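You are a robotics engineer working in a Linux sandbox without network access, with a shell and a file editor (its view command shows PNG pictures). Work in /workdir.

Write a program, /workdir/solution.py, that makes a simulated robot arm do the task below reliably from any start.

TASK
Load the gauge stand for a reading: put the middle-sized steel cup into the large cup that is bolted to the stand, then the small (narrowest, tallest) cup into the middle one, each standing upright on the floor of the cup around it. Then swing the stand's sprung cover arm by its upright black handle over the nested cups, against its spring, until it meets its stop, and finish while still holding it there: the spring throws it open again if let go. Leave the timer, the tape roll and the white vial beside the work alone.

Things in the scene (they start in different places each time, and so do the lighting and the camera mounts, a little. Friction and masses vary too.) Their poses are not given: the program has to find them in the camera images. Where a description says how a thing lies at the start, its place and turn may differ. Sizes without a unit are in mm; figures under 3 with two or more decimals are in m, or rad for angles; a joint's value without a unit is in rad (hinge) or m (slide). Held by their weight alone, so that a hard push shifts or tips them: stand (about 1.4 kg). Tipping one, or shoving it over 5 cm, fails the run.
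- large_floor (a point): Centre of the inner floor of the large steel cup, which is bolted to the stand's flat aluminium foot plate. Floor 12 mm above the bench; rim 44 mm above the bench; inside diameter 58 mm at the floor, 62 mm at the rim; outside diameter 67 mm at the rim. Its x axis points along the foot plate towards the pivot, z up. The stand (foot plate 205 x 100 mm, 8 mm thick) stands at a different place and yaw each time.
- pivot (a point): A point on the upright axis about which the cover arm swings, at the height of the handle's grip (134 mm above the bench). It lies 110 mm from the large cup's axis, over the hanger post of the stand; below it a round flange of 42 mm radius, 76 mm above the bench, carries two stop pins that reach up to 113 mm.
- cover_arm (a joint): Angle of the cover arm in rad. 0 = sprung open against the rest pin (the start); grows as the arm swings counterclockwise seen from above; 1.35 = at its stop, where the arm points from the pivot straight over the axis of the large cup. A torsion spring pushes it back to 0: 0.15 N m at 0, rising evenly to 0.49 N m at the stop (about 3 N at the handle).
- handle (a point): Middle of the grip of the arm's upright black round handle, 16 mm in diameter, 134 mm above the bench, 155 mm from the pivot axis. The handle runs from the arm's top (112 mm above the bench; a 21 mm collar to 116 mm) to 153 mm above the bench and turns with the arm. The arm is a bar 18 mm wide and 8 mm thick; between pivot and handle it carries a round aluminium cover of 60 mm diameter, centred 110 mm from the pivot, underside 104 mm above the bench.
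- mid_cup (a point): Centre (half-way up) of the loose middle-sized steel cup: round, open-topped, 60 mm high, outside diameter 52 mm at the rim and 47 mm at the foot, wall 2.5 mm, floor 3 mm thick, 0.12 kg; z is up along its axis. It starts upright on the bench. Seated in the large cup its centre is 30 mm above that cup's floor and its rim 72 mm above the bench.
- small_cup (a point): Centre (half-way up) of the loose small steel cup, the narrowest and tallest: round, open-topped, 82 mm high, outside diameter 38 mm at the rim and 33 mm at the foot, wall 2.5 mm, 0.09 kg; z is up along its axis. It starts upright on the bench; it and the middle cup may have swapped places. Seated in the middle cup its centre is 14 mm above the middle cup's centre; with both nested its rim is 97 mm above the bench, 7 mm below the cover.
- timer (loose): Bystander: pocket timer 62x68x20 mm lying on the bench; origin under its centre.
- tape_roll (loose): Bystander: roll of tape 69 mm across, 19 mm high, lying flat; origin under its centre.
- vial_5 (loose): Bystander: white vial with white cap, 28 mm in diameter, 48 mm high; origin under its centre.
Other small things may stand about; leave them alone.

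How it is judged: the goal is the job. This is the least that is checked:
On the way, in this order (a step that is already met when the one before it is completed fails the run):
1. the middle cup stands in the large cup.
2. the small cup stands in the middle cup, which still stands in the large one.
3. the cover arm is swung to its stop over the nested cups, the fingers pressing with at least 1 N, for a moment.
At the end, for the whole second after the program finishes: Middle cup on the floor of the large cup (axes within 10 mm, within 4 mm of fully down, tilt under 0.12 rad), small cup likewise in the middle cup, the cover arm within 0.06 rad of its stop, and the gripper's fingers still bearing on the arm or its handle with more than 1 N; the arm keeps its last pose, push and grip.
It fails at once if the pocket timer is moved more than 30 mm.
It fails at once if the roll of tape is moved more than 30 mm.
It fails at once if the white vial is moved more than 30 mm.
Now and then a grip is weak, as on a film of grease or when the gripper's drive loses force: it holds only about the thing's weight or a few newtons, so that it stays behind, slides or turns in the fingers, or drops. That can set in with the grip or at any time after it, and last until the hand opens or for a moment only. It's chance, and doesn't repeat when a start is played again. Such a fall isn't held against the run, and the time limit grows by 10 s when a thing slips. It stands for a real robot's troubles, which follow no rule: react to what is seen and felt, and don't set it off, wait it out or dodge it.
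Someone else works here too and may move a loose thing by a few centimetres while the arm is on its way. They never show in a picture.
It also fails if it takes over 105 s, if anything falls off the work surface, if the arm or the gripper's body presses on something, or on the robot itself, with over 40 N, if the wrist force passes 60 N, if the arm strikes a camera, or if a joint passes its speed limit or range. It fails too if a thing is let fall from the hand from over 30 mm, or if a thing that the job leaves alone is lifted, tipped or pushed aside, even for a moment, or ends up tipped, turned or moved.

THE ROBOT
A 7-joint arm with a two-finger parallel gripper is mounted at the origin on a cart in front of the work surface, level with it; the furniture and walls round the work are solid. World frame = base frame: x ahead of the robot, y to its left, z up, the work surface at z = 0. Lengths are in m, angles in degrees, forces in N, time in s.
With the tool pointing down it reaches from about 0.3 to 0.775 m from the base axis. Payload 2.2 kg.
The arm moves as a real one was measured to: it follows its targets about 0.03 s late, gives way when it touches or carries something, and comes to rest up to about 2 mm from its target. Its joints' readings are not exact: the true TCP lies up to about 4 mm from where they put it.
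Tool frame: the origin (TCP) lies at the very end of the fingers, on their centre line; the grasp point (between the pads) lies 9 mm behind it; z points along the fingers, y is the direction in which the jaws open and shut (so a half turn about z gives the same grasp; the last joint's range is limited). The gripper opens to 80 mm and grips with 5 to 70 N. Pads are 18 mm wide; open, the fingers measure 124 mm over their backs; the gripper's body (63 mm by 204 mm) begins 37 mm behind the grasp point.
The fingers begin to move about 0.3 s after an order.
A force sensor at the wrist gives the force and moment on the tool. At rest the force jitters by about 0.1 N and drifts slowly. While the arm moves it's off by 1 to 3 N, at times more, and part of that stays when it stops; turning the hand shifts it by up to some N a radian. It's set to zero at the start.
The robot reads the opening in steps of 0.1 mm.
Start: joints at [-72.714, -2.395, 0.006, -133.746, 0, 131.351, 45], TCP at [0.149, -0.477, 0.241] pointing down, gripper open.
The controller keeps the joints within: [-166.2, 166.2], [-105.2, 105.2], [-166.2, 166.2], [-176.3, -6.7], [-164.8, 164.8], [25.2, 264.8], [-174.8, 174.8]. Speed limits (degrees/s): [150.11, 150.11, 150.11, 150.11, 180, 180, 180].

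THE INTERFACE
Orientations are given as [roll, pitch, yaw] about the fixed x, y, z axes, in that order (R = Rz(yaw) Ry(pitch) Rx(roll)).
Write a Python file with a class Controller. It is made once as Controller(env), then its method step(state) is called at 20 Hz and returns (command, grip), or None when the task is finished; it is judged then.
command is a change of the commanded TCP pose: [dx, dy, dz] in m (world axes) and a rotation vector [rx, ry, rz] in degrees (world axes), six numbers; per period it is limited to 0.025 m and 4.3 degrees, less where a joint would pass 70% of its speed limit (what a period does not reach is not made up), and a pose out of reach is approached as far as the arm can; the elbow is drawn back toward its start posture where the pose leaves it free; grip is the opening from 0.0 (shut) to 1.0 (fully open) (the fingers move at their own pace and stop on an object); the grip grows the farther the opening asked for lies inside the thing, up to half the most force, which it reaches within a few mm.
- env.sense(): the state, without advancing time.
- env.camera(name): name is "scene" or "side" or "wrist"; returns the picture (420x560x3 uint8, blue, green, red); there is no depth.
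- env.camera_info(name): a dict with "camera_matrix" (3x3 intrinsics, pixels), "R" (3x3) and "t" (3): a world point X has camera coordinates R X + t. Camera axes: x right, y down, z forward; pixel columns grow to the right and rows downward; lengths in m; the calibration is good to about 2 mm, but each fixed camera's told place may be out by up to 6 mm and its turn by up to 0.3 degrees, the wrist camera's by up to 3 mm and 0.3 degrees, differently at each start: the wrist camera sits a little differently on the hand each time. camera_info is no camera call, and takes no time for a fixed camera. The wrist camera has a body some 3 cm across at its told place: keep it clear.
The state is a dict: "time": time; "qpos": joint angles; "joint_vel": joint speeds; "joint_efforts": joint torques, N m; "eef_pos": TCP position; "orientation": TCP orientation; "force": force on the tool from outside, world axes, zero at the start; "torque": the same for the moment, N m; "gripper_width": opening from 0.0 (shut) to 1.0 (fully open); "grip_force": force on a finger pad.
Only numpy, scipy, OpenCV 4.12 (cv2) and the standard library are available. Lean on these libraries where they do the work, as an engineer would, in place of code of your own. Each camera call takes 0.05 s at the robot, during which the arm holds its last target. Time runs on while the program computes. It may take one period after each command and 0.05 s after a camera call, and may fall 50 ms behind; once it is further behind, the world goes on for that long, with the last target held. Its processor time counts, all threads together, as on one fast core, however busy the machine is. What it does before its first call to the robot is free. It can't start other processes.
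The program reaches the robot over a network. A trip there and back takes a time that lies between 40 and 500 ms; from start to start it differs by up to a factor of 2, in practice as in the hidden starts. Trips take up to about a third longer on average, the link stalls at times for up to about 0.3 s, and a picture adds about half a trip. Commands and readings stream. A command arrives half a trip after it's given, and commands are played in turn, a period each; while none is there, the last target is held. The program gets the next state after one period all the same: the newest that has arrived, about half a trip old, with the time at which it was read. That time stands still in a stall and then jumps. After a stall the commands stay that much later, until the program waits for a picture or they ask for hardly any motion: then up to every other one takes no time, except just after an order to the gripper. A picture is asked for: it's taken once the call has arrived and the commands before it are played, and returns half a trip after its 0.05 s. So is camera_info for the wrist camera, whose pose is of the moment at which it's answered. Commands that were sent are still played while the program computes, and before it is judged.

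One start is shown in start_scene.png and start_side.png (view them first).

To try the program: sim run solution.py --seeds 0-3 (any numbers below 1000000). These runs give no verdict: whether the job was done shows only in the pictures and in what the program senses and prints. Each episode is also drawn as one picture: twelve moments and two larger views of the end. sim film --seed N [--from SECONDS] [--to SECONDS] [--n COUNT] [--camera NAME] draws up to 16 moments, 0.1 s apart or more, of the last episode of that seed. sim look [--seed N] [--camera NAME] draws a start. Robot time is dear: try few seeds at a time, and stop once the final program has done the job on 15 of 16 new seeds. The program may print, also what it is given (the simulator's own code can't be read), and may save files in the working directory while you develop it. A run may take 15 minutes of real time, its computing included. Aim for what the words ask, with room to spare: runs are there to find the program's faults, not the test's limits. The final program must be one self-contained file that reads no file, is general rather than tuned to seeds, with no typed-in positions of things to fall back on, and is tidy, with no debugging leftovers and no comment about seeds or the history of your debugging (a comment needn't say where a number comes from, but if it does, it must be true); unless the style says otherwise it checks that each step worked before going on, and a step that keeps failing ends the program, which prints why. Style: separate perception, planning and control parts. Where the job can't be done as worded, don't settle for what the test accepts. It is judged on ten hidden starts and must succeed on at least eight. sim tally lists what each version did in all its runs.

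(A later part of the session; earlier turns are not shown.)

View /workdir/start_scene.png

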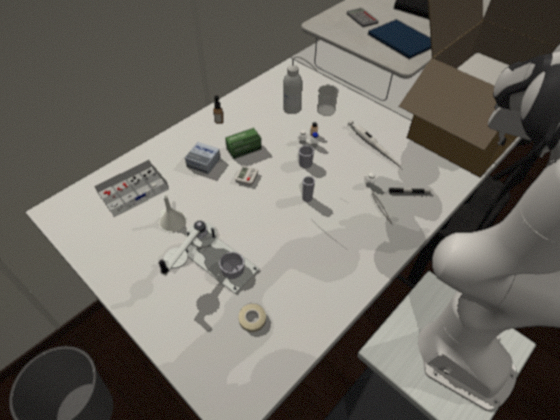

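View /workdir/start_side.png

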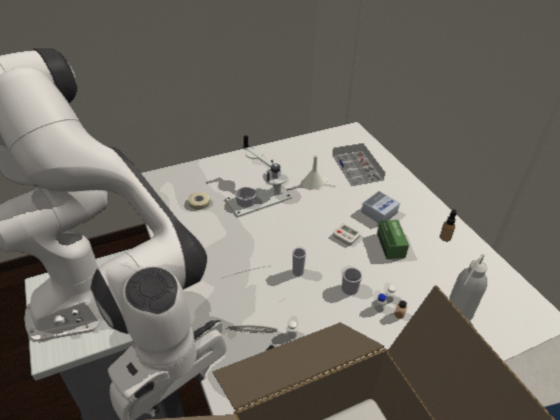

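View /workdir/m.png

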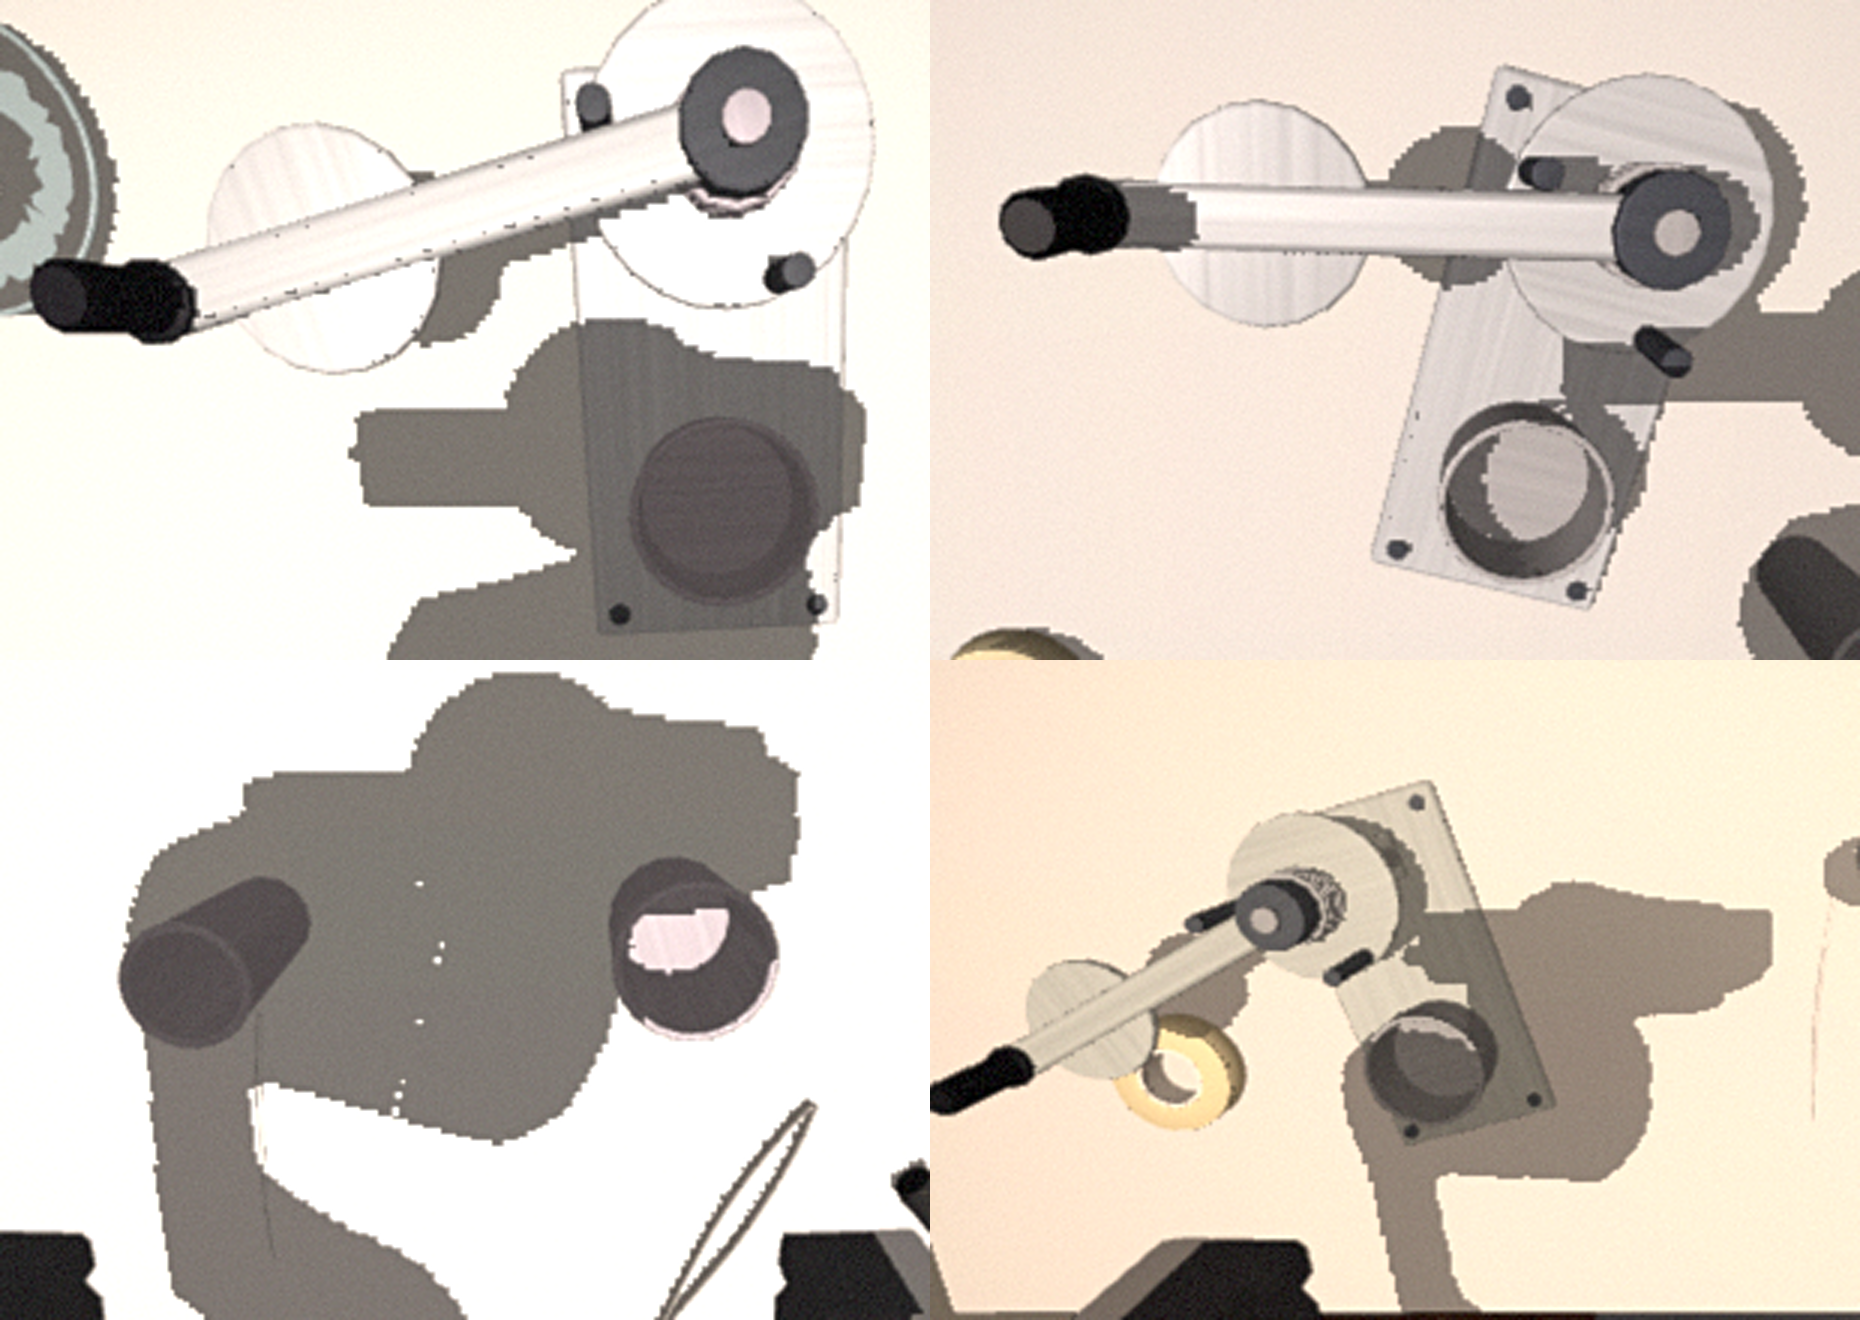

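```bash
cd /workdir; mkdir -p src; cat > src/a_head.py <<'E'
"""Load the gauge stand: nest two steel cups in it and hold its cover arm shut.

Perception  matches the known outlines of the things to edges in wrist pictures.
Planning    chooses hand poses and paths from what was seen.
Control     streams those paths to the arm and watches force and grip.
Job         runs the steps in order, checks each one and repeats it if need be.

Lengths are in m and angles in rad, except in the commands sent to the robot.
"""
from dataclasses import dataclass

import cv2
import numpy as np
from scipy import ndimage, optimize
from scipy.spatial.transform import Rotation

cv2.setNumThreads(1)

UP = np.array([0.0, 0.0, 1.0])


@dataclass(frozen=True)
class Cup:
    name: str
    foot: float      # outer radius at the foot
    rim: float       # outer radius at the rim
    height: float
    seat: float      # height of its foot above the bench when it is in the stand


LARGE = Cup("large cup", 0.0315, 0.0335, 0.036, 0.008)
MIDDLE = Cup("middle cup", 0.0235, 0.026, 0.060, 0.012)
SMALL = Cup("small cup", 0.0165, 0.019, 0.082, 0.015)
WALL = 0.0025

CUP_TO_PIVOT = 0.110
ARM_LENGTH = 0.155
ARM_TRAVEL = 1.35
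ARM_TOP = 0.112
HANDLE_RADIUS = 0.008
HANDLE_TOP = 0.153
HUB_RADIUS, HUB_TOP = 0.017, 0.118
BOLT_RADIUS, BOLT_TOP = 0.006, 0.121


class Failure(Exception):
    """The job cannot go on; the message says why."""


def heading(angle):
    return np.array([np.cos(angle), np.sin(angle), 0.0])


def bearing(vector):
    return np.arctan2(vector[1], vector[0])


def wrap(angle):
    return (angle + np.pi) % (2 * np.pi) - np.pi


def level(point, z=0.0):
    return np.array([point[0], point[1], z])


@dataclass
class Stand:
    """`base` is the point of the bench under the large cup; `yaw` points to the pivot."""
    base: np.ndarray
    yaw: float

    @property
    def pivot(self):
        return self.base + CUP_TO_PIVOT * heading(self.yaw)

    def arm_bearing(self, opening):
        return self.yaw + np.pi - ARM_TRAVEL + opening

    def handle(self, opening=0.0):
        return self.pivot + ARM_LENGTH * heading(self.arm_bearing(opening))


E
cat > src/b_perc.py <<'E'
# ---------------------------------------------------------------- perception
# An outline is an array with a row per edge point: position (3), tangent (3),
# outward direction (3) and polarity (+1 brighter outside, -1 darker, 0 either).

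def cross_axes(axis):
    first = np.cross(axis, [1.0, 0.0, 0.0] if abs(axis[2]) > 0.5 else UP)
    first /= np.linalg.norm(first)
    return first, np.cross(axis, first)


def circle(centre, radius, polarity, axis=UP, count=36):
    first, second = cross_axes(axis)
    angle = np.linspace(0, 2 * np.pi, count, endpoint=False)[:, None]
    radial = np.cos(angle) * first + np.sin(angle) * second
    tangent = np.cos(angle) * second - np.sin(angle) * first
    return np.hstack([centre + radius * radial, tangent, radial, np.full((count, 1), polarity)])


def flanks(eye, foot, axis, r_foot, r_top, height, count):
    """The two straight sides of a dark cone's silhouette, if it shows any."""
    first, second = cross_axes(axis)
    sight = eye - foot
    across = np.hypot(sight @ first, sight @ second)
    apparent = r_foot + (r_top - r_foot) / height * (sight @ axis)
    if across <= abs(apparent):
        return np.empty((0, 10))
    middle = np.arctan2(sight @ second, sight @ first)
    share = np.linspace(0.1, 0.9, count)[:, None]
    rows = []
    for angle in middle + np.array([-1, 1]) * np.arccos(apparent / across):
        radial = np.cos(angle) * first + np.sin(angle) * second
        edge = height * axis + (r_top - r_foot) * radial
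        rest = np.tile(np.r_[edge / height, radial, 1.0], (count, 1))
        rows.append(np.hstack([foot + r_foot * radial + share * edge, rest]))
    return np.vstack(rows)


def cup_outline(cup, eye, foot, axis=UP, rim_only=False):
    """Edges of a cup seen from `eye`: its walls are darker than its rim and the bench."""
    top = foot + cup.height * axis
    outer, inner = circle(top, cup.rim, 0, axis), circle(top, cup.rim - WALL, 1, axis)
    if rim_only:
        return np.vstack([outer, inner])
    bottom = circle(foot, cup.foot, 1, axis)
    normal = bottom[:, 6:9] - (cup.rim - cup.foot) / cup.height * axis
    facing = np.sum(normal * (eye - bottom[:, :3]), axis=1) > 0
    depth = np.linalg.norm(np.cross(axis, (eye - foot) / np.linalg.norm(eye - foot)))
    count = int(np.clip(cup.height * depth / 0.004, 1, 16))
    sides = flanks(eye, foot, axis, cup.foot, cup.rim, cup.height, count)
    if (eye - top) @ axis > 0:
        return np.vstack([outer, inner, bottom[facing], sides])
    if (eye - foot) @ axis < 0:
        return np.vstack([outer[facing], bottom[~facing], sides])
    return np.vstack([outer[facing], bottom[facing], sides])


def hub_outline(pivot):
    return np.vstack([circle(pivot + HUB_TOP * UP, HUB_RADIUS, 1, count=24),
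                      circle(pivot + BOLT_TOP * UP, BOLT_RADIUS, -1, count=12)])


def handle_outline(eye, handle):
    top = circle(handle + HANDLE_TOP * UP, HANDLE_RADIUS, 1, count=24)
    far = np.sum(top[:, 6:9] * (eye - top[:, :3]), axis=1) < 0
    top[~far, 9] = -1
    sides = flanks(eye, handle + 0.122 * UP, UP, HANDLE_RADIUS, HANDLE_RADIUS, 0.030, 6)
    return np.vstack([top, sides])


def stand_outline(stand, eye):
    return np.vstack([cup_outline(LARGE, eye, stand.base + LARGE.seat * UP),
                      hub_outline(stand.pivot), handle_outline(eye, stand.handle())])


def edge_field(grey, blur):
    """Brightness gradient, scaled so that an edge in shadow counts like one in the light."""
    smooth = cv2.GaussianBlur(grey, (0, 0), blur)
    field = np.dstack([cv2.Sobel(smooth, cv2.CV_32F, 1, 0, scale=1 / 8),
                       cv2.Sobel(smooth, cv2.CV_32F, 0, 1, scale=1 / 8)])
    energy = cv2.GaussianBlur(np.sum(field ** 2, axis=2), (0, 0), 1.5 * blur)
    return field / np.sqrt(1.5 * energy + (1.0 / blur) ** 2)[..., None]


class View:
    """A picture with the pose of its camera."""

    def __init__(self, image, intrinsics, rotation, eye):
        self.grey = image.astype(np.float32).mean(axis=2)
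        self.matrix = intrinsics @ rotation
        self.eye = eye
        self.clear = np.ones(self.grey.shape, np.uint8)
        self.fields = {}

    def project(self, points):
        image = (points - self.eye) @ self.matrix.T
        return (image[..., :2] / np.maximum(image[..., 2:], 1e-3)).astype(np.float32)

    def hide(self, points):
        """Disregard what lies behind the convex body with these corners."""
        hull = cv2.convexHull(np.clip(self.project(points), -5000, 5000).astype(np.int32))
        cv2.fillConvexPoly(self.clear, hull, 0)

    def match(self, outline, shifts=np.zeros((1, 3)), blur=0.8):
        """For each shift of the outline: the sum of its edge support, and the points in view."""
        if blur not in self.fields:
            self.fields[blur] = edge_field(self.grey, blur)
        points = outline[:, :3] + shifts.mean(axis=0)
        centre = self.project(points)
        normal = (self.project(points + 1e-3 * outline[:, 3:6]) - centre)[:, ::-1] * [1, -1]
        outward = self.project(points + 1e-3 * outline[:, 6:9]) - centre
        normal *= np.sign(np.sum(normal * outward, axis=1, keepdims=True))
        normal /= np.linalg.norm(normal, axis=1, keepdims=True) + 1e-9
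        pixels = self.project(outline[:, :3] + shifts[:, None])
        edge = cv2.remap(self.fields[blur], pixels, None, cv2.INTER_LINEAR)
        seen = cv2.remap(self.clear, pixels, None, cv2.INTER_NEAREST)
        along = edge[..., 0] * normal[:, 0] + edge[..., 1] * normal[:, 1]
        support = along ** 3 / (edge[..., 0] ** 2 + edge[..., 1] ** 2 + 1e-6)
        support = np.where(outline[:, 9] == 0, np.abs(support), support * outline[:, 9])
        return np.sum(np.maximum(support, 0) * seen, axis=1), seen.sum(axis=1)

    def top_view(self, z):
        """The picture and its clear part, redrawn on the grid of the work area at height z."""
        to_world = np.array([[GRID, 0, AREA[0][0]], [0, GRID, AREA[1][0]], [0, 0, z]])
        to_world[:, 2] -= self.eye
        size = tuple(int((high - low) / GRID) for low, high in AREA)
        flags = cv2.INTER_LINEAR | cv2.WARP_INVERSE_MAP
        return (cv2.warpPerspective(self.grey, self.matrix @ to_world, size, flags=flags,
                                    borderMode=cv2.BORDER_REPLICATE),
                cv2.warpPerspective(self.clear, self.matrix @ to_world, size, flags=flags))


AREA = ((0.25, 0.80), (-0.55, 0.55))     # the part of the bench that is searched
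GRID = 0.0015


def agreement(views, model, shifts=np.zeros((1, 3)), blur=0.8):
    """How well the outline `model(eye)` fits the pictures: about 0.15 by chance, 1 at best."""
    support, seen, size = 0.0, 0.0, 0
    for view in views:
        outline = model(view.eye)
        view_support, view_seen = view.match(outline, shifts, blur)
        support, seen, size = support + view_support, seen + view_seen, size + len(outline)
    return support / np.maximum(seen, 0.4 * size)


def lattice(reach, step, rise=0.0):
    flat = np.arange(-round(reach / step), round(reach / step) + 1) * step
    high = np.linspace(-rise, rise, 7 if rise else 1)
    return np.stack(np.meshgrid(flat, flat, high), axis=-1).reshape(-1, 3)


def align(views, model, point, reach, rise=0.0):
    """Move `point` to where the outline `model(eye, point)` fits best. Returns it and the fit."""
    for shifts, blur in ((lattice(reach, 0.001, rise), 1.3),
                         (lattice(0.0015, 0.0003, rise / 3), 0.8)):
        scores = agreement(views, lambda eye: model(eye, point), shifts, blur)
        point = point + shifts[scores.argmax()]
    return point, scores.max()


def peaks(votes, count):
    """Bench positions of the strongest local maxima of a top view."""
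    rows, columns = np.nonzero(votes == ndimage.maximum_filter(votes, 9))
    best = np.argsort(-votes[rows, columns])[:count]
    return [np.array([AREA[0][0] + GRID * columns[i], AREA[1][0] + GRID * rows[i], 0.0])
            for i in best]


def ring_candidates(view, z, radii, count):
    """Places where level circles of these radii may lie at height z."""
    grey, clear = view.top_view(z)
    field = edge_field(grey, 0.8) * clear[..., None]
    edge = field[..., 0] + 1j * field[..., 1]
    edge = edge ** 2 / (np.abs(edge) + 1e-6)
    half = int(max(radii) / GRID) + 3
    rows, columns = np.mgrid[-half:half + 1, -half:half + 1]
    band = sum(np.exp(-(np.hypot(rows, columns) - radius / GRID) ** 2) for radius in radii)
    kernel = band * np.exp(2j * np.arctan2(rows, columns))
    votes = sum(cv2.filter2D(part(edge).astype(np.float32), -1, part(kernel).astype(np.float32))
                for part in (np.real, np.imag))
    return peaks(votes, count)


def find_upright(views, cup, count=8):
    """Fits of the cup standing on the bench, best first, as (foot, fit)."""
    def model(eye, foot):
        return cup_outline(cup, eye, foot)

    found = [align(views, model, place, 0.004)
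             for view in views
             for place in ring_candidates(view, cup.height, (cup.rim, cup.rim - WALL), count)]
    return sorted(found, key=lambda item: -item[1])


def find_stand(views):
    """The stand with its arm open, and the fit."""
    def cup_model(eye, base):
        return cup_outline(LARGE, eye, base + LARGE.seat * UP)

    yaws = np.radians(np.arange(0, 360, 1.0))
    pivots = CUP_TO_PIVOT * np.array([heading(yaw) for yaw in yaws])
    options = []
    for view in views:
        for place in ring_candidates(view, LARGE.seat + LARGE.height, (LARGE.rim, LARGE.rim - WALL), 6):
            base, cup_fit = align(views, cup_model, place, 0.004)
            hub_fit = agreement(views, lambda eye: hub_outline(base), pivots, 1.3)
            options.append((cup_fit + hub_fit.max(), Stand(base, wrap(yaws[hub_fit.argmax()]))))
    return refine_stand(views, max(options, key=lambda item: item[0])[1])


def refine_stand(views, stand):
    def build(x):
        return Stand(stand.base + 1e-3 * x[:3], stand.yaw + 0.01 * x[3])

    def misfit(x, blur):
        return -agreement(views, lambda eye: stand_outline(build(x), eye), blur=blur)[0]

    x = np.zeros(4)
    for blur, size in ((1.3, 2.0), (0.8, 0.7)):
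        result = optimize.minimize(misfit, x, (blur,), "Nelder-Mead", options=dict(
            initial_simplex=x + np.vstack([np.zeros(4), size * np.eye(4)]), xatol=0.2, maxfev=70))
        x = result.x
    return build(x), -result.fun


E
cat > t1.py <<'E'
exec(open('src/a_head.py').read()+open('src/b_perc.py').read())
import pickle,glob,time
np.set_printoptions(precision=4,suppress=True,linewidth=150)
def load(f):
    out=[]
    for n,im,ci,st in pickle.load(open(f,'rb'))[0]:
        if n=='wrist':
            v=View(im,ci['camera_matrix'],ci['R'],-ci['R'].T@ci['t']); v.im=im; v.clear[385:]=0; v.clear[285:,:140]=0; v.clear[285:,350:]=0; out.append(v)
    return out[1:]
def draw(v,outs,k=2):
    im=cv2.resize(v.im,None,fx=k,fy=k,interpolation=cv2.INTER_CUBIC)
    for o in outs:
        for p,pol in zip(v.project(o[:,:3]),o[:,9]): cv2.circle(im,tuple(int(x) for x in np.clip((p+.5)*k-.5,-99,9999).round()),1,{1:(0,255,0),0:(0,255,255),-1:(0,0,255)}[int(pol)],-1)
    return im
if __name__=='__main__':
  ims=[]
  for f in sorted(glob.glob('data/p1*'))+glob.glob('data/p0*'):
    V=load(f)
    for vs in ([V[0]],V[:2]):
        t=time.process_time()
        s,fit=find_stand(vs); print('stand',s,round(fit,2))
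        for c in (MIDDLE,SMALL):
            r=find_upright(vs,c); o=[x for x in r if np.linalg.norm(x[0]-r[0][0])>.015]
            print('  ',c.name,r[0][0],round(r[0][1],2),'next',o[0][0],round(o[0][1],2), [align([v],lambda e,p:cup_outline(c,e,p),r[0][0],.005,.006) for v in V[2:3]])
        print('   t',time.process_time()-t)
    ims.append(draw(V[1],[stand_outline(s,V[1].eye)],3)[:900,100:1200])
  cv2.imwrite('m.png',np.vstack([np.hstack([ims[0],ims[3]]),np.hstack([ims[4],ims[2]])]))
E
python3 t1.py
```

View /workdir/m.png

```text
stand Stand(base=array([ 0.5674,  0.1257, -0.0022]), yaw=np.float64(0.0496904558331387)) 0.64
   middle cup [ 0.5193 -0.239   0.    ] 0.74 next [0.5714 0.1124 0.    ] 0.39 [(array([ 0.5128, -0.2331, -0.006 ]), np.float64(0.14611458556810994))]
   small cup [ 0.5052 -0.0665  0.    ] 0.73 next [0.6828 0.1437 0.    ] 0.49 [(array([ 0.5049, -0.0682,  0.0007]), np.float64(0.8044930666280785))]
   t 1.799718897
stand Stand(base=array([ 0.5664,  0.1253, -0.0022]), yaw=np.float64(0.05034537148052713)) 0.61
   middle cup [ 0.5193 -0.239   0.    ] 0.74 next [ 0.5305 -0.2177  0.    ] 0.37 [(array([ 0.5128, -0.2331, -0.006 ]), np.float64(0.14611458556810994))]
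   small cup [ 0.5038 -0.0665  0.    ] 0.76 next [ 0.5324 -0.2052  0.    ] 0.4 [(array([ 0.5052, -0.0686,  0.002 ]), np.float64(0.7990513642817633))]
   t 3.790325731
stand Stand(base=array([ 0.4061,  0.1676, -0.0014]), yaw=np.float64(0.27107434903510286)) 0.66
   middle cup [ 0.6095 -0.3743  0.    ] 0.84 next [0.4132 0.167  0.    ] 0.46 [(array([ 0.6085, -0.3796, -0.004 ]), np.float64(0.9045104770157981))]
   small cup [ 0.5235 -0.092   0.    ] 0.81 next [0.5065 0.2098 0.    ] 0.45 [(array([ 0.5222, -0.0927, -0.0013]), np.float64(0.8797040531402857))]
   t 1.7165970419999992
stand Stand(base=array([ 0.4056,  0.1675, -0.0011]), yaw=np.float64(0.2643380916980596)) 0.66
   middle cup [ 0.6095 -0.3743  0.    ] 0.84 next [ 0.6025 -0.3258  0.    ] 0.42 [(array([ 0.6085, -0.3796, -0.004 ]), np.float64(0.9045104770157981))]
   small cup [ 0.5222 -0.0913  0.    ] 0.8 next [ 0.6143 -0.3609  0.    ] 0.43 [(array([ 0.5222, -0.0926, -0.0013]), np.float64(0.8796607281402927))]
   t 3.751484935999999
stand Stand(base=array([ 0.5387,  0.0816, -0.006 ]), yaw=np.float64(-0.2489637648343327)) 0.73
   middle cup [ 0.6598 -0.1415  0.    ] 0.69 next [0.5451 0.0711 0.    ] 0.44 [(array([ 0.6588, -0.1438,  0.    ]), np.float64(0.6802521564140012))]
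   small cup [ 0.516 -0.129  0.   ] 0.82 next [0.6475 0.059  0.    ] 0.62 [(array([ 0.5147, -0.131 , -0.0033]), np.float64(0.8769717205792636))]
   t 1.6428362960000005
stand Stand(base=array([ 0.5378,  0.0813, -0.0054]), yaw=np.float64(-0.248918731771938)) 0.66
   middle cup [ 0.6588 -0.1412  0.    ] 0.7 next [ 0.5205 -0.1325  0.    ] 0.35 [(array([ 0.6585, -0.1442,  0.002 ]), np.float64(0.6811560287402391))]
   small cup [ 0.5154 -0.1283  0.    ] 0.77 next [ 0.6625 -0.135   0.    ] 0.42 [(array([ 0.5151, -0.131 , -0.002 ]), np.float64(0.8655894611439319))]
   t 3.493587366999998
stand Stand(base=array([ 0.5031,  0.1144, -0.0037]), yaw=np.float64(-0.24675611787355192)) 0.68
   middle cup [ 0.5163 -0.1495  0.    ] 0.8 next [0.6155 0.098  0.    ] 0.42 [(array([ 0.5149, -0.1499, -0.002 ]), np.float64(0.7949831262624752))]
   small cup [ 0.4563 -0.0103  0.    ] 0.83 next [0.61   0.0951 0.    ] 0.49 [(array([ 0.4542, -0.0088, -0.004 ]), np.float64(0.9010589588739427))]
   t 1.7186071819999995
stand Stand(base=array([ 0.5007,  0.1149, -0.0035]), yaw=np.float64(-0.2484891104484858)) 0.6
   middle cup [ 0.5137 -0.1482  0.    ] 0.68 next [0.5075 0.1139 0.    ] 0.32 [(array([ 0.515 , -0.1502, -0.0007]), np.float64(0.7974100915812706))]
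   small cup [ 0.454  -0.0088  0.    ] 0.78 next [0.6069 0.081  0.    ] 0.37 [(array([ 0.4543, -0.0088, -0.004 ]), np.float64(0.9008326939061722))]
   t 3.2067103910000014
stand Stand(base=array([ 0.5316,  0.1513, -0.0079]), yaw=np.float64(0.14202091550735027)) 0.72
   middle cup [ 0.4362 -0.1298  0.    ] 0.75 next [ 0.4597 -0.1123  0.    ] 0.44 [(array([ 0.4329, -0.1305, -0.0053]), np.float64(0.8295707639129575))]
   small cup [ 0.5388 -0.2022  0.    ] 0.78 next [0.6427 0.1783 0.    ] 0.51 [(array([ 0.5378, -0.2036,  0.    ]), np.float64(0.8151703228196445))]
   t 1.115693021000002
stand Stand(base=array([ 0.5294,  0.1498, -0.0039]), yaw=np.float64(0.14511344098095558)) 0.63
   middle cup [ 0.4332 -0.1288  0.    ] 0.66 next [0.5401 0.1483 0.    ] 0.36 [(array([ 0.4329, -0.1305, -0.0053]), np.float64(0.8295707639129575))]
   small cup [ 0.5388 -0.2021  0.    ] 0.76 next [ 0.4408 -0.1291  0.    ] 0.43 [(array([ 0.5378, -0.2038, -0.0007]), np.float64(0.8159874285647165))]
   t 3.752216237999999
stand Stand(base=array([ 0.5085,  0.1066, -0.0009]), yaw=np.float64(-0.07631467064689432)) 0.71
   middle cup [ 0.4488 -0.1288  0.    ] 0.75 next [0.6171 0.1107 0.    ] 0.43 [(array([ 0.4464, -0.1298, -0.002 ]), np.float64(0.8035301924517766))]
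   small cup [ 0.5595 -0.1842  0.    ] 0.78 next [0.619  0.1082 0.    ] 0.6 [(array([ 0.5598, -0.1852,  0.004 ]), np.float64(0.7918154256172734))]
   t 1.584773192
stand Stand(base=array([ 0.5073,  0.1063, -0.0004]), yaw=np.float64(-0.07530572814961656)) 0.67
   middle cup [ 0.4472 -0.1287  0.    ] 0.75 next [0.5089 0.1137 0.    ] 0.33 [(array([ 0.4462, -0.1297, -0.002 ]), np.float64(0.7993650429370418))]
   small cup [ 0.5595 -0.1842  0.    ] 0.79 next [0.6184 0.1082 0.    ] 0.36 [(array([ 0.5598, -0.1852,  0.004 ]), np.float64(0.7918154256172734))]
   t 3.474276697999997
stand Stand(base=array([ 0.5441,  0.0492, -0.0046]), yaw=np.float64(-1.9377413923301732)) 0.54
   middle cup [ 0.5776 -0.311   0.    ] 0.81 next [ 0.4901 -0.1462  0.    ] 0.41 [(array([ 0.5711, -0.3175, -0.008 ]), np.float64(0.0))]
   small cup [ 0.4877 -0.1395  0.    ] 0.78 next [ 0.5712 -0.3083  0.    ] 0.43 [(array([ 0.4854, -0.1424, -0.0053]), np.float64(0.654399240393289))]
   t 1.758430384999997
stand Stand(base=array([ 0.5422,  0.0478, -0.0016]), yaw=np.float64(-1.933506009347836)) 0.54
   middle cup [ 0.5776 -0.311   0.    ] 0.81 next [ 0.4911 -0.1462  0.    ] 0.37 [(array([ 0.5711, -0.3175, -0.008 ]), np.float64(0.0))]
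   small cup [ 0.4867 -0.1372  0.    ] 0.74 next [ 0.5712 -0.3083  0.    ] 0.43 [(array([ 0.4854, -0.1424, -0.0053]), np.float64(0.6544028077028459))]
   t 3.431723163000001
```

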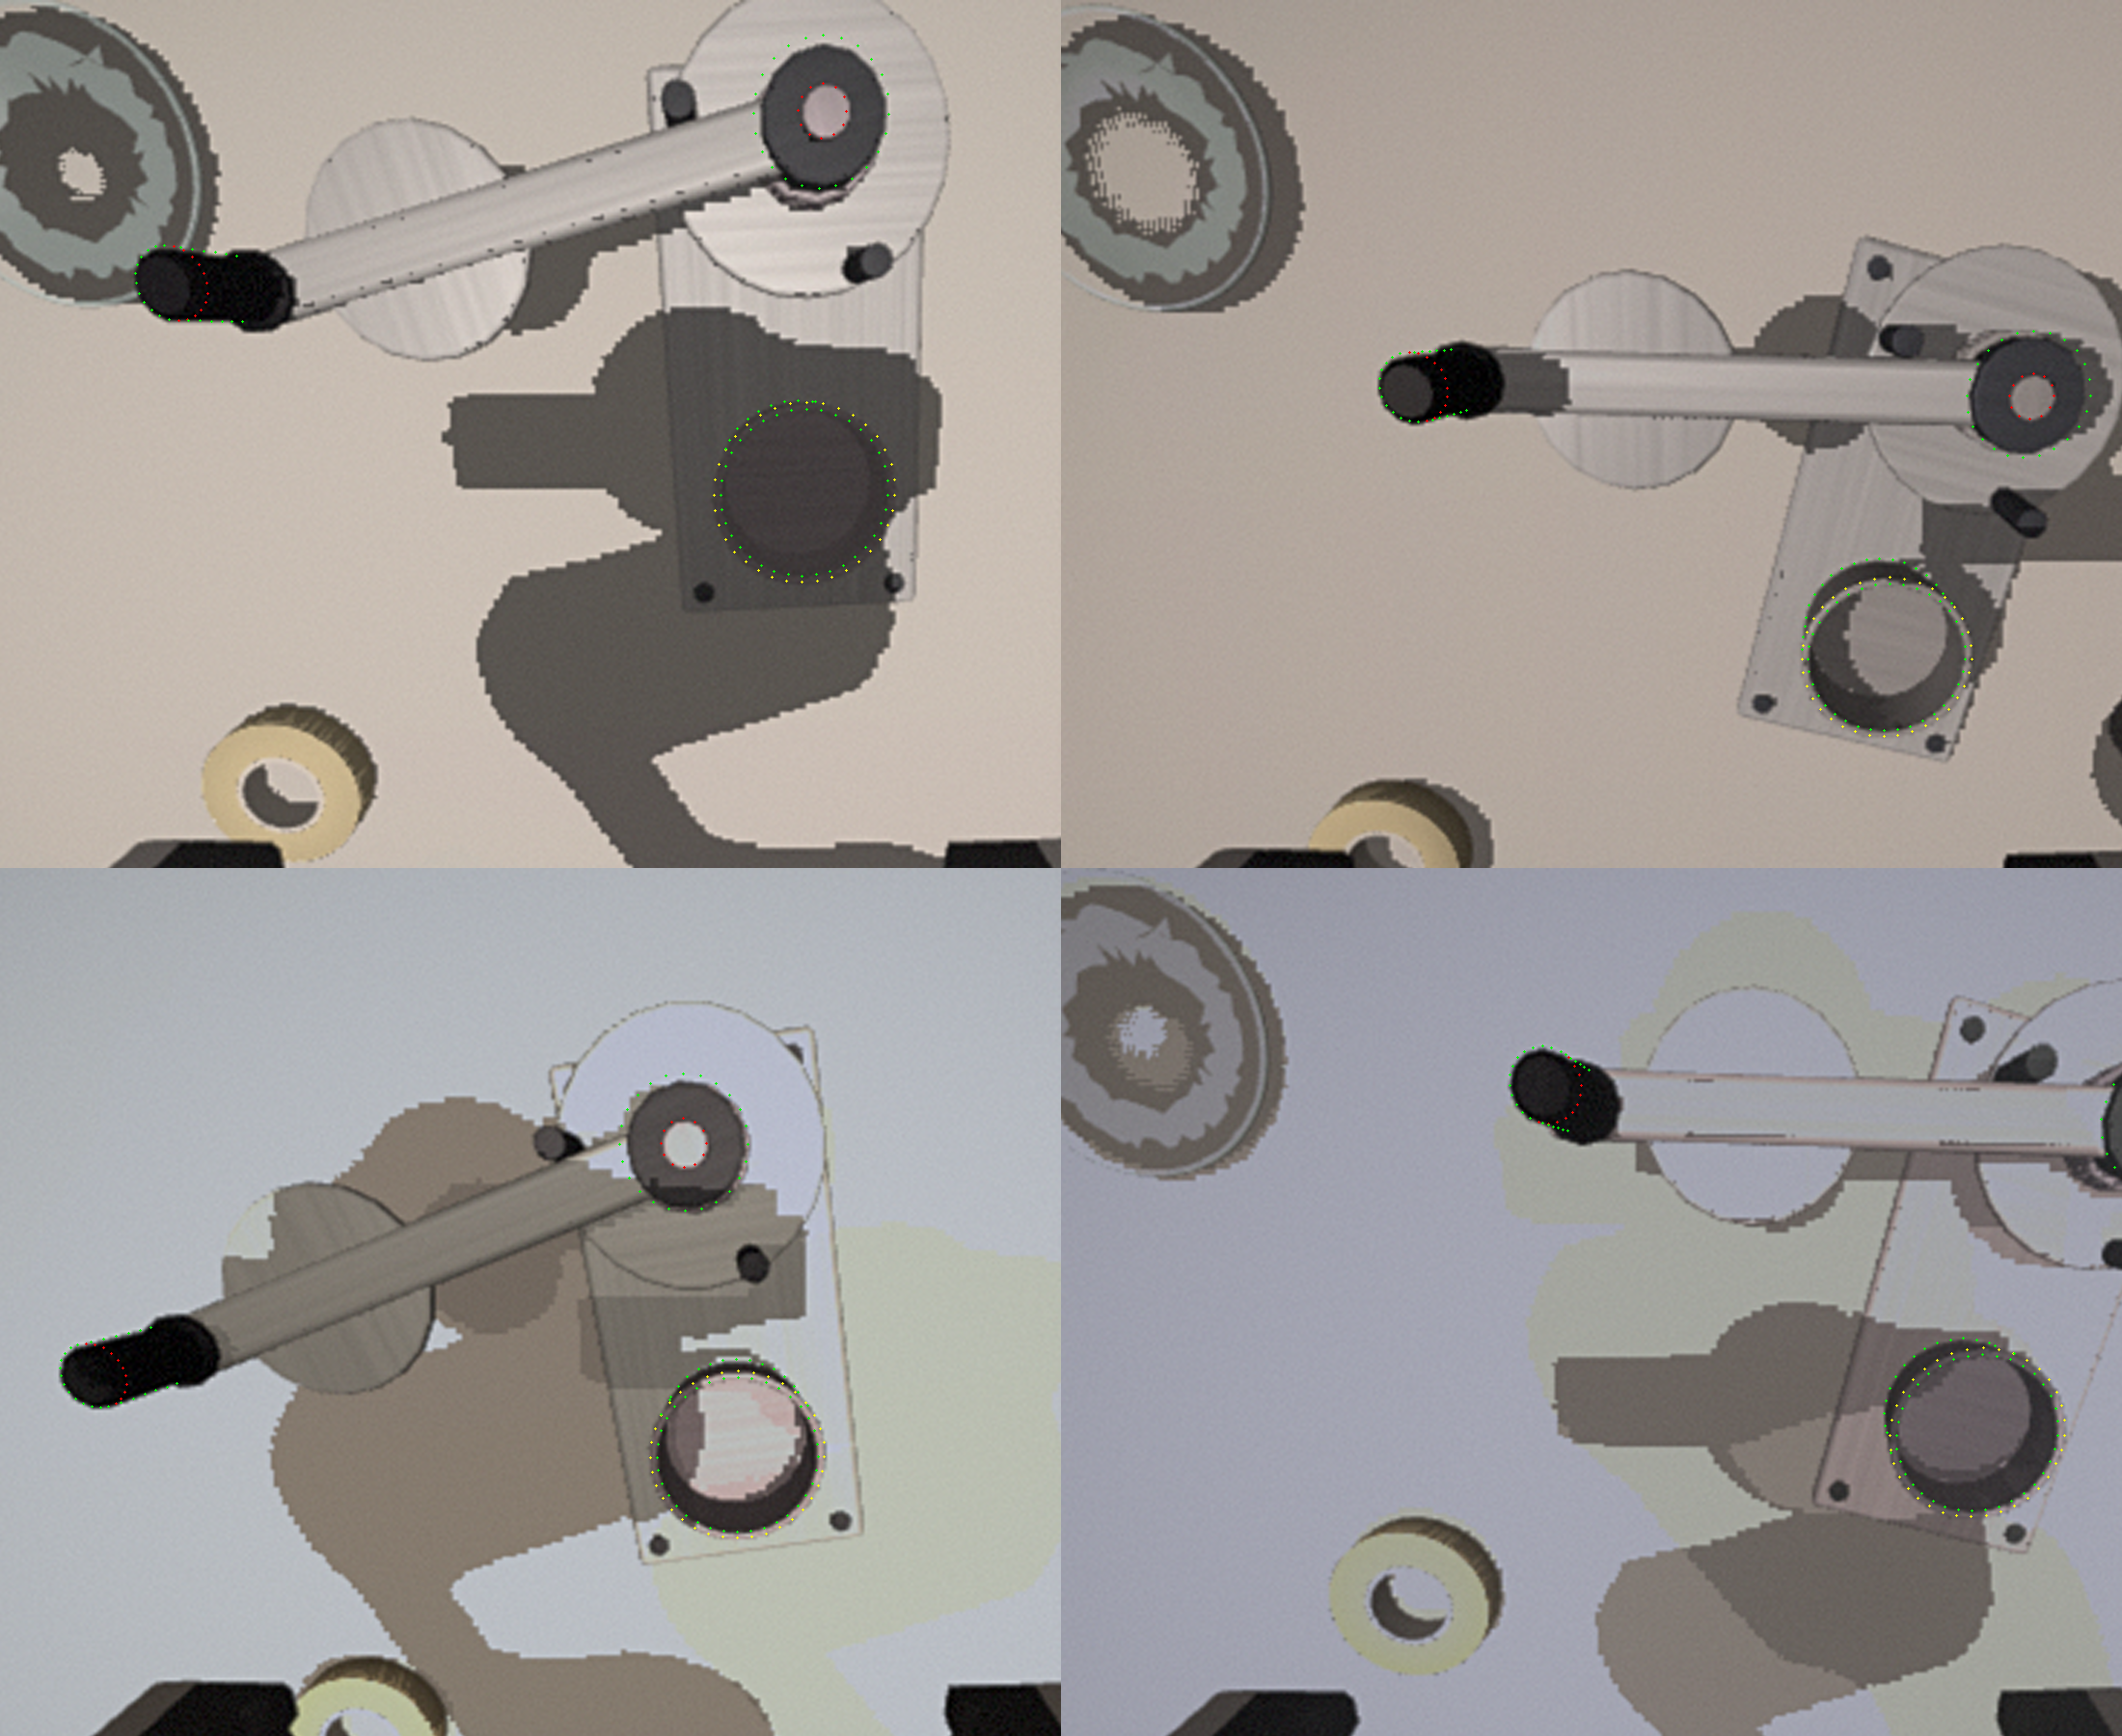

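```bash
cd /workdir; cat > t2.py <<'E'
exec(open('t1.py').read().split("if __name__")[0])
data=[]
for f in sorted(glob.glob('data/p1*')):
    V=load(f); s,_=find_stand(V[:1]); data.append((V[:2],s))
G=dict(hr=.016,hz=.116,br=.006,bz=.118,tr=.007,sx=-.036,sy=.040,sr=.004,sz=.010,sx2=.15,cz=.108)
def outl(s,eye,g):
    ex,ey=heading(s.yaw),heading(s.yaw+np.pi/2)
    o=[cup_outline(LARGE,eye,s.base+LARGE.seat*UP),circle(s.pivot+g['hz']*UP,g['hr'],1,count=24),circle(s.pivot+g['bz']*UP,g['br'],-1,count=12)]
    top=circle(s.handle()+HANDLE_TOP*UP,g['tr'],1,count=24); far=np.sum(top[:,6:9]*(eye-top[:,:3]),1)<0; top[~far,9]=-1
    o+=[top,flanks(eye,s.handle()+.122*UP,UP,.008,.008,.03,6),circle(s.pivot+.076*UP,.042,0),circle(s.pivot+.11*heading(s.arm_bearing(0))+g['cz']*UP,.03,0)]
    for x in (g['sx'],g['sx2']):
        for y in (-1,1): o.append(circle(s.base+x*ex+y*g['sy']*ey+g['sz']*UP,g['sr'],1,count=8))
    return np.vstack(o)
items=[[v,s] for V,s in data for v in V]
for it in range(3):
    for item in items:
        v,s=item
        b=lambda x:Stand(s.base+1e-3*x[:3],s.yaw+.01*x[3])
        r=optimize.minimize(lambda x:-agreement([v],lambda e:outl(b(x),e,G))[0],np.zeros(4),method='Nelder-Mead',options=dict(initial_simplex=np.vstack([np.zeros(4),1.5*np.eye(4)]),xatol=.1,maxfev=100))
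        item[1]=b(r.x)
        if it==2: print(item[1],-r.fun)
    for k in G:
        c=G[k]+np.linspace(-1,1,25)*(.006 if k[-1] in 'zxy2' else .002)
        sc=[sum(agreement([v],lambda e:outl(s,e,{**G,k:x}))[0] for v,s in items) for x in c]
        G[k]=c[np.argmax(sc)]
    print({k:round(x*1e3,1) for k,x in G.items()})
ims=[draw(v,[outl(s,v.eye,G)],3)[:900,100:1300] for v,s in items[1::2]]
cv2.imwrite('m.png',np.vstack([np.hstack([ims[0],ims[3]]),np.hstack([ims[4],ims[2]])]))
E
python3 t2.py
```

View /workdir/m.png

```text
{'hr': np.float64(16.0), 'hz': np.float64(114.5), 'br': np.float64(5.7), 'bz': np.float64(121.0), 'tr': np.float64(6.7), 'sx': np.float64(-42.0), 'sy': np.float64(40.0), 'sr': np.float64(4.2), 'sz': np.float64(14.0), 'sx2': np.float64(144.0), 'cz': np.float64(108.0)}
{'hr': np.float64(16.2), 'hz': np.float64(114.0), 'br': np.float64(5.7), 'bz': np.float64(121.0), 'tr': np.float64(6.7), 'sx': np.float64(-42.5), 'sy': np.float64(39.5), 'sr': np.float64(4.7), 'sz': np.float64(13.0), 'sx2': np.float64(140.5), 'cz': np.float64(108.0)}
Stand(base=array([0.5672, 0.1239, 0.0048]), yaw=np.float64(0.04845397695735056)) 0.6848502386991902
Stand(base=array([0.5652, 0.1256, 0.002 ]), yaw=np.float64(0.044526940993741174)) 0.6777721351402491
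Stand(base=array([0.407 , 0.1659, 0.0015]), yaw=np.float64(0.27134476045618616)) 0.6884315178936332
Stand(base=array([ 0.4051,  0.1672, -0.0003]), yaw=np.float64(0.2708142366576832)) 0.6926092951542414
Stand(base=array([ 0.5384,  0.0819, -0.0048]), yaw=np.float64(-0.2493512927041837)) 0.6388342283081221
Stand(base=array([ 0.5374,  0.0824, -0.0023]), yaw=np.float64(-0.25084676650523363)) 0.6492408632805523
Stand(base=array([ 0.5031,  0.1137, -0.0012]), yaw=np.float64(-0.24597522224407928)) 0.6560572337982127
Stand(base=array([ 0.5007,  0.1157, -0.0003]), yaw=np.float64(-0.2473861984656448)) 0.7200908442916342
Stand(base=array([ 0.5314,  0.15  , -0.0041]), yaw=np.float64(0.1479932371352164)) 0.6488527439707076
Stand(base=array([ 0.5284,  0.1501, -0.0028]), yaw=np.float64(0.14003994355677693)) 0.6564868871808447
Stand(base=array([ 0.5082,  0.1073, -0.0018]), yaw=np.float64(-0.06995590513773874)) 0.6233477410988203
Stand(base=array([0.5073, 0.107 , 0.0022]), yaw=np.float64(-0.07660394425285313)) 0.6838760396497774
{'hr': np.float64(16.3), 'hz': np.float64(113.0), 'br': np.float64(5.7), 'bz': np.float64(121.5), 'tr': np.float64(6.5), 'sx': np.float64(-43.0), 'sy': np.float64(39.5), 'sr': np.float64(4.3), 'sz': np.float64(12.0), 'sx2': np.float64(140.5), 'cz': np.float64(108.0)}
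```

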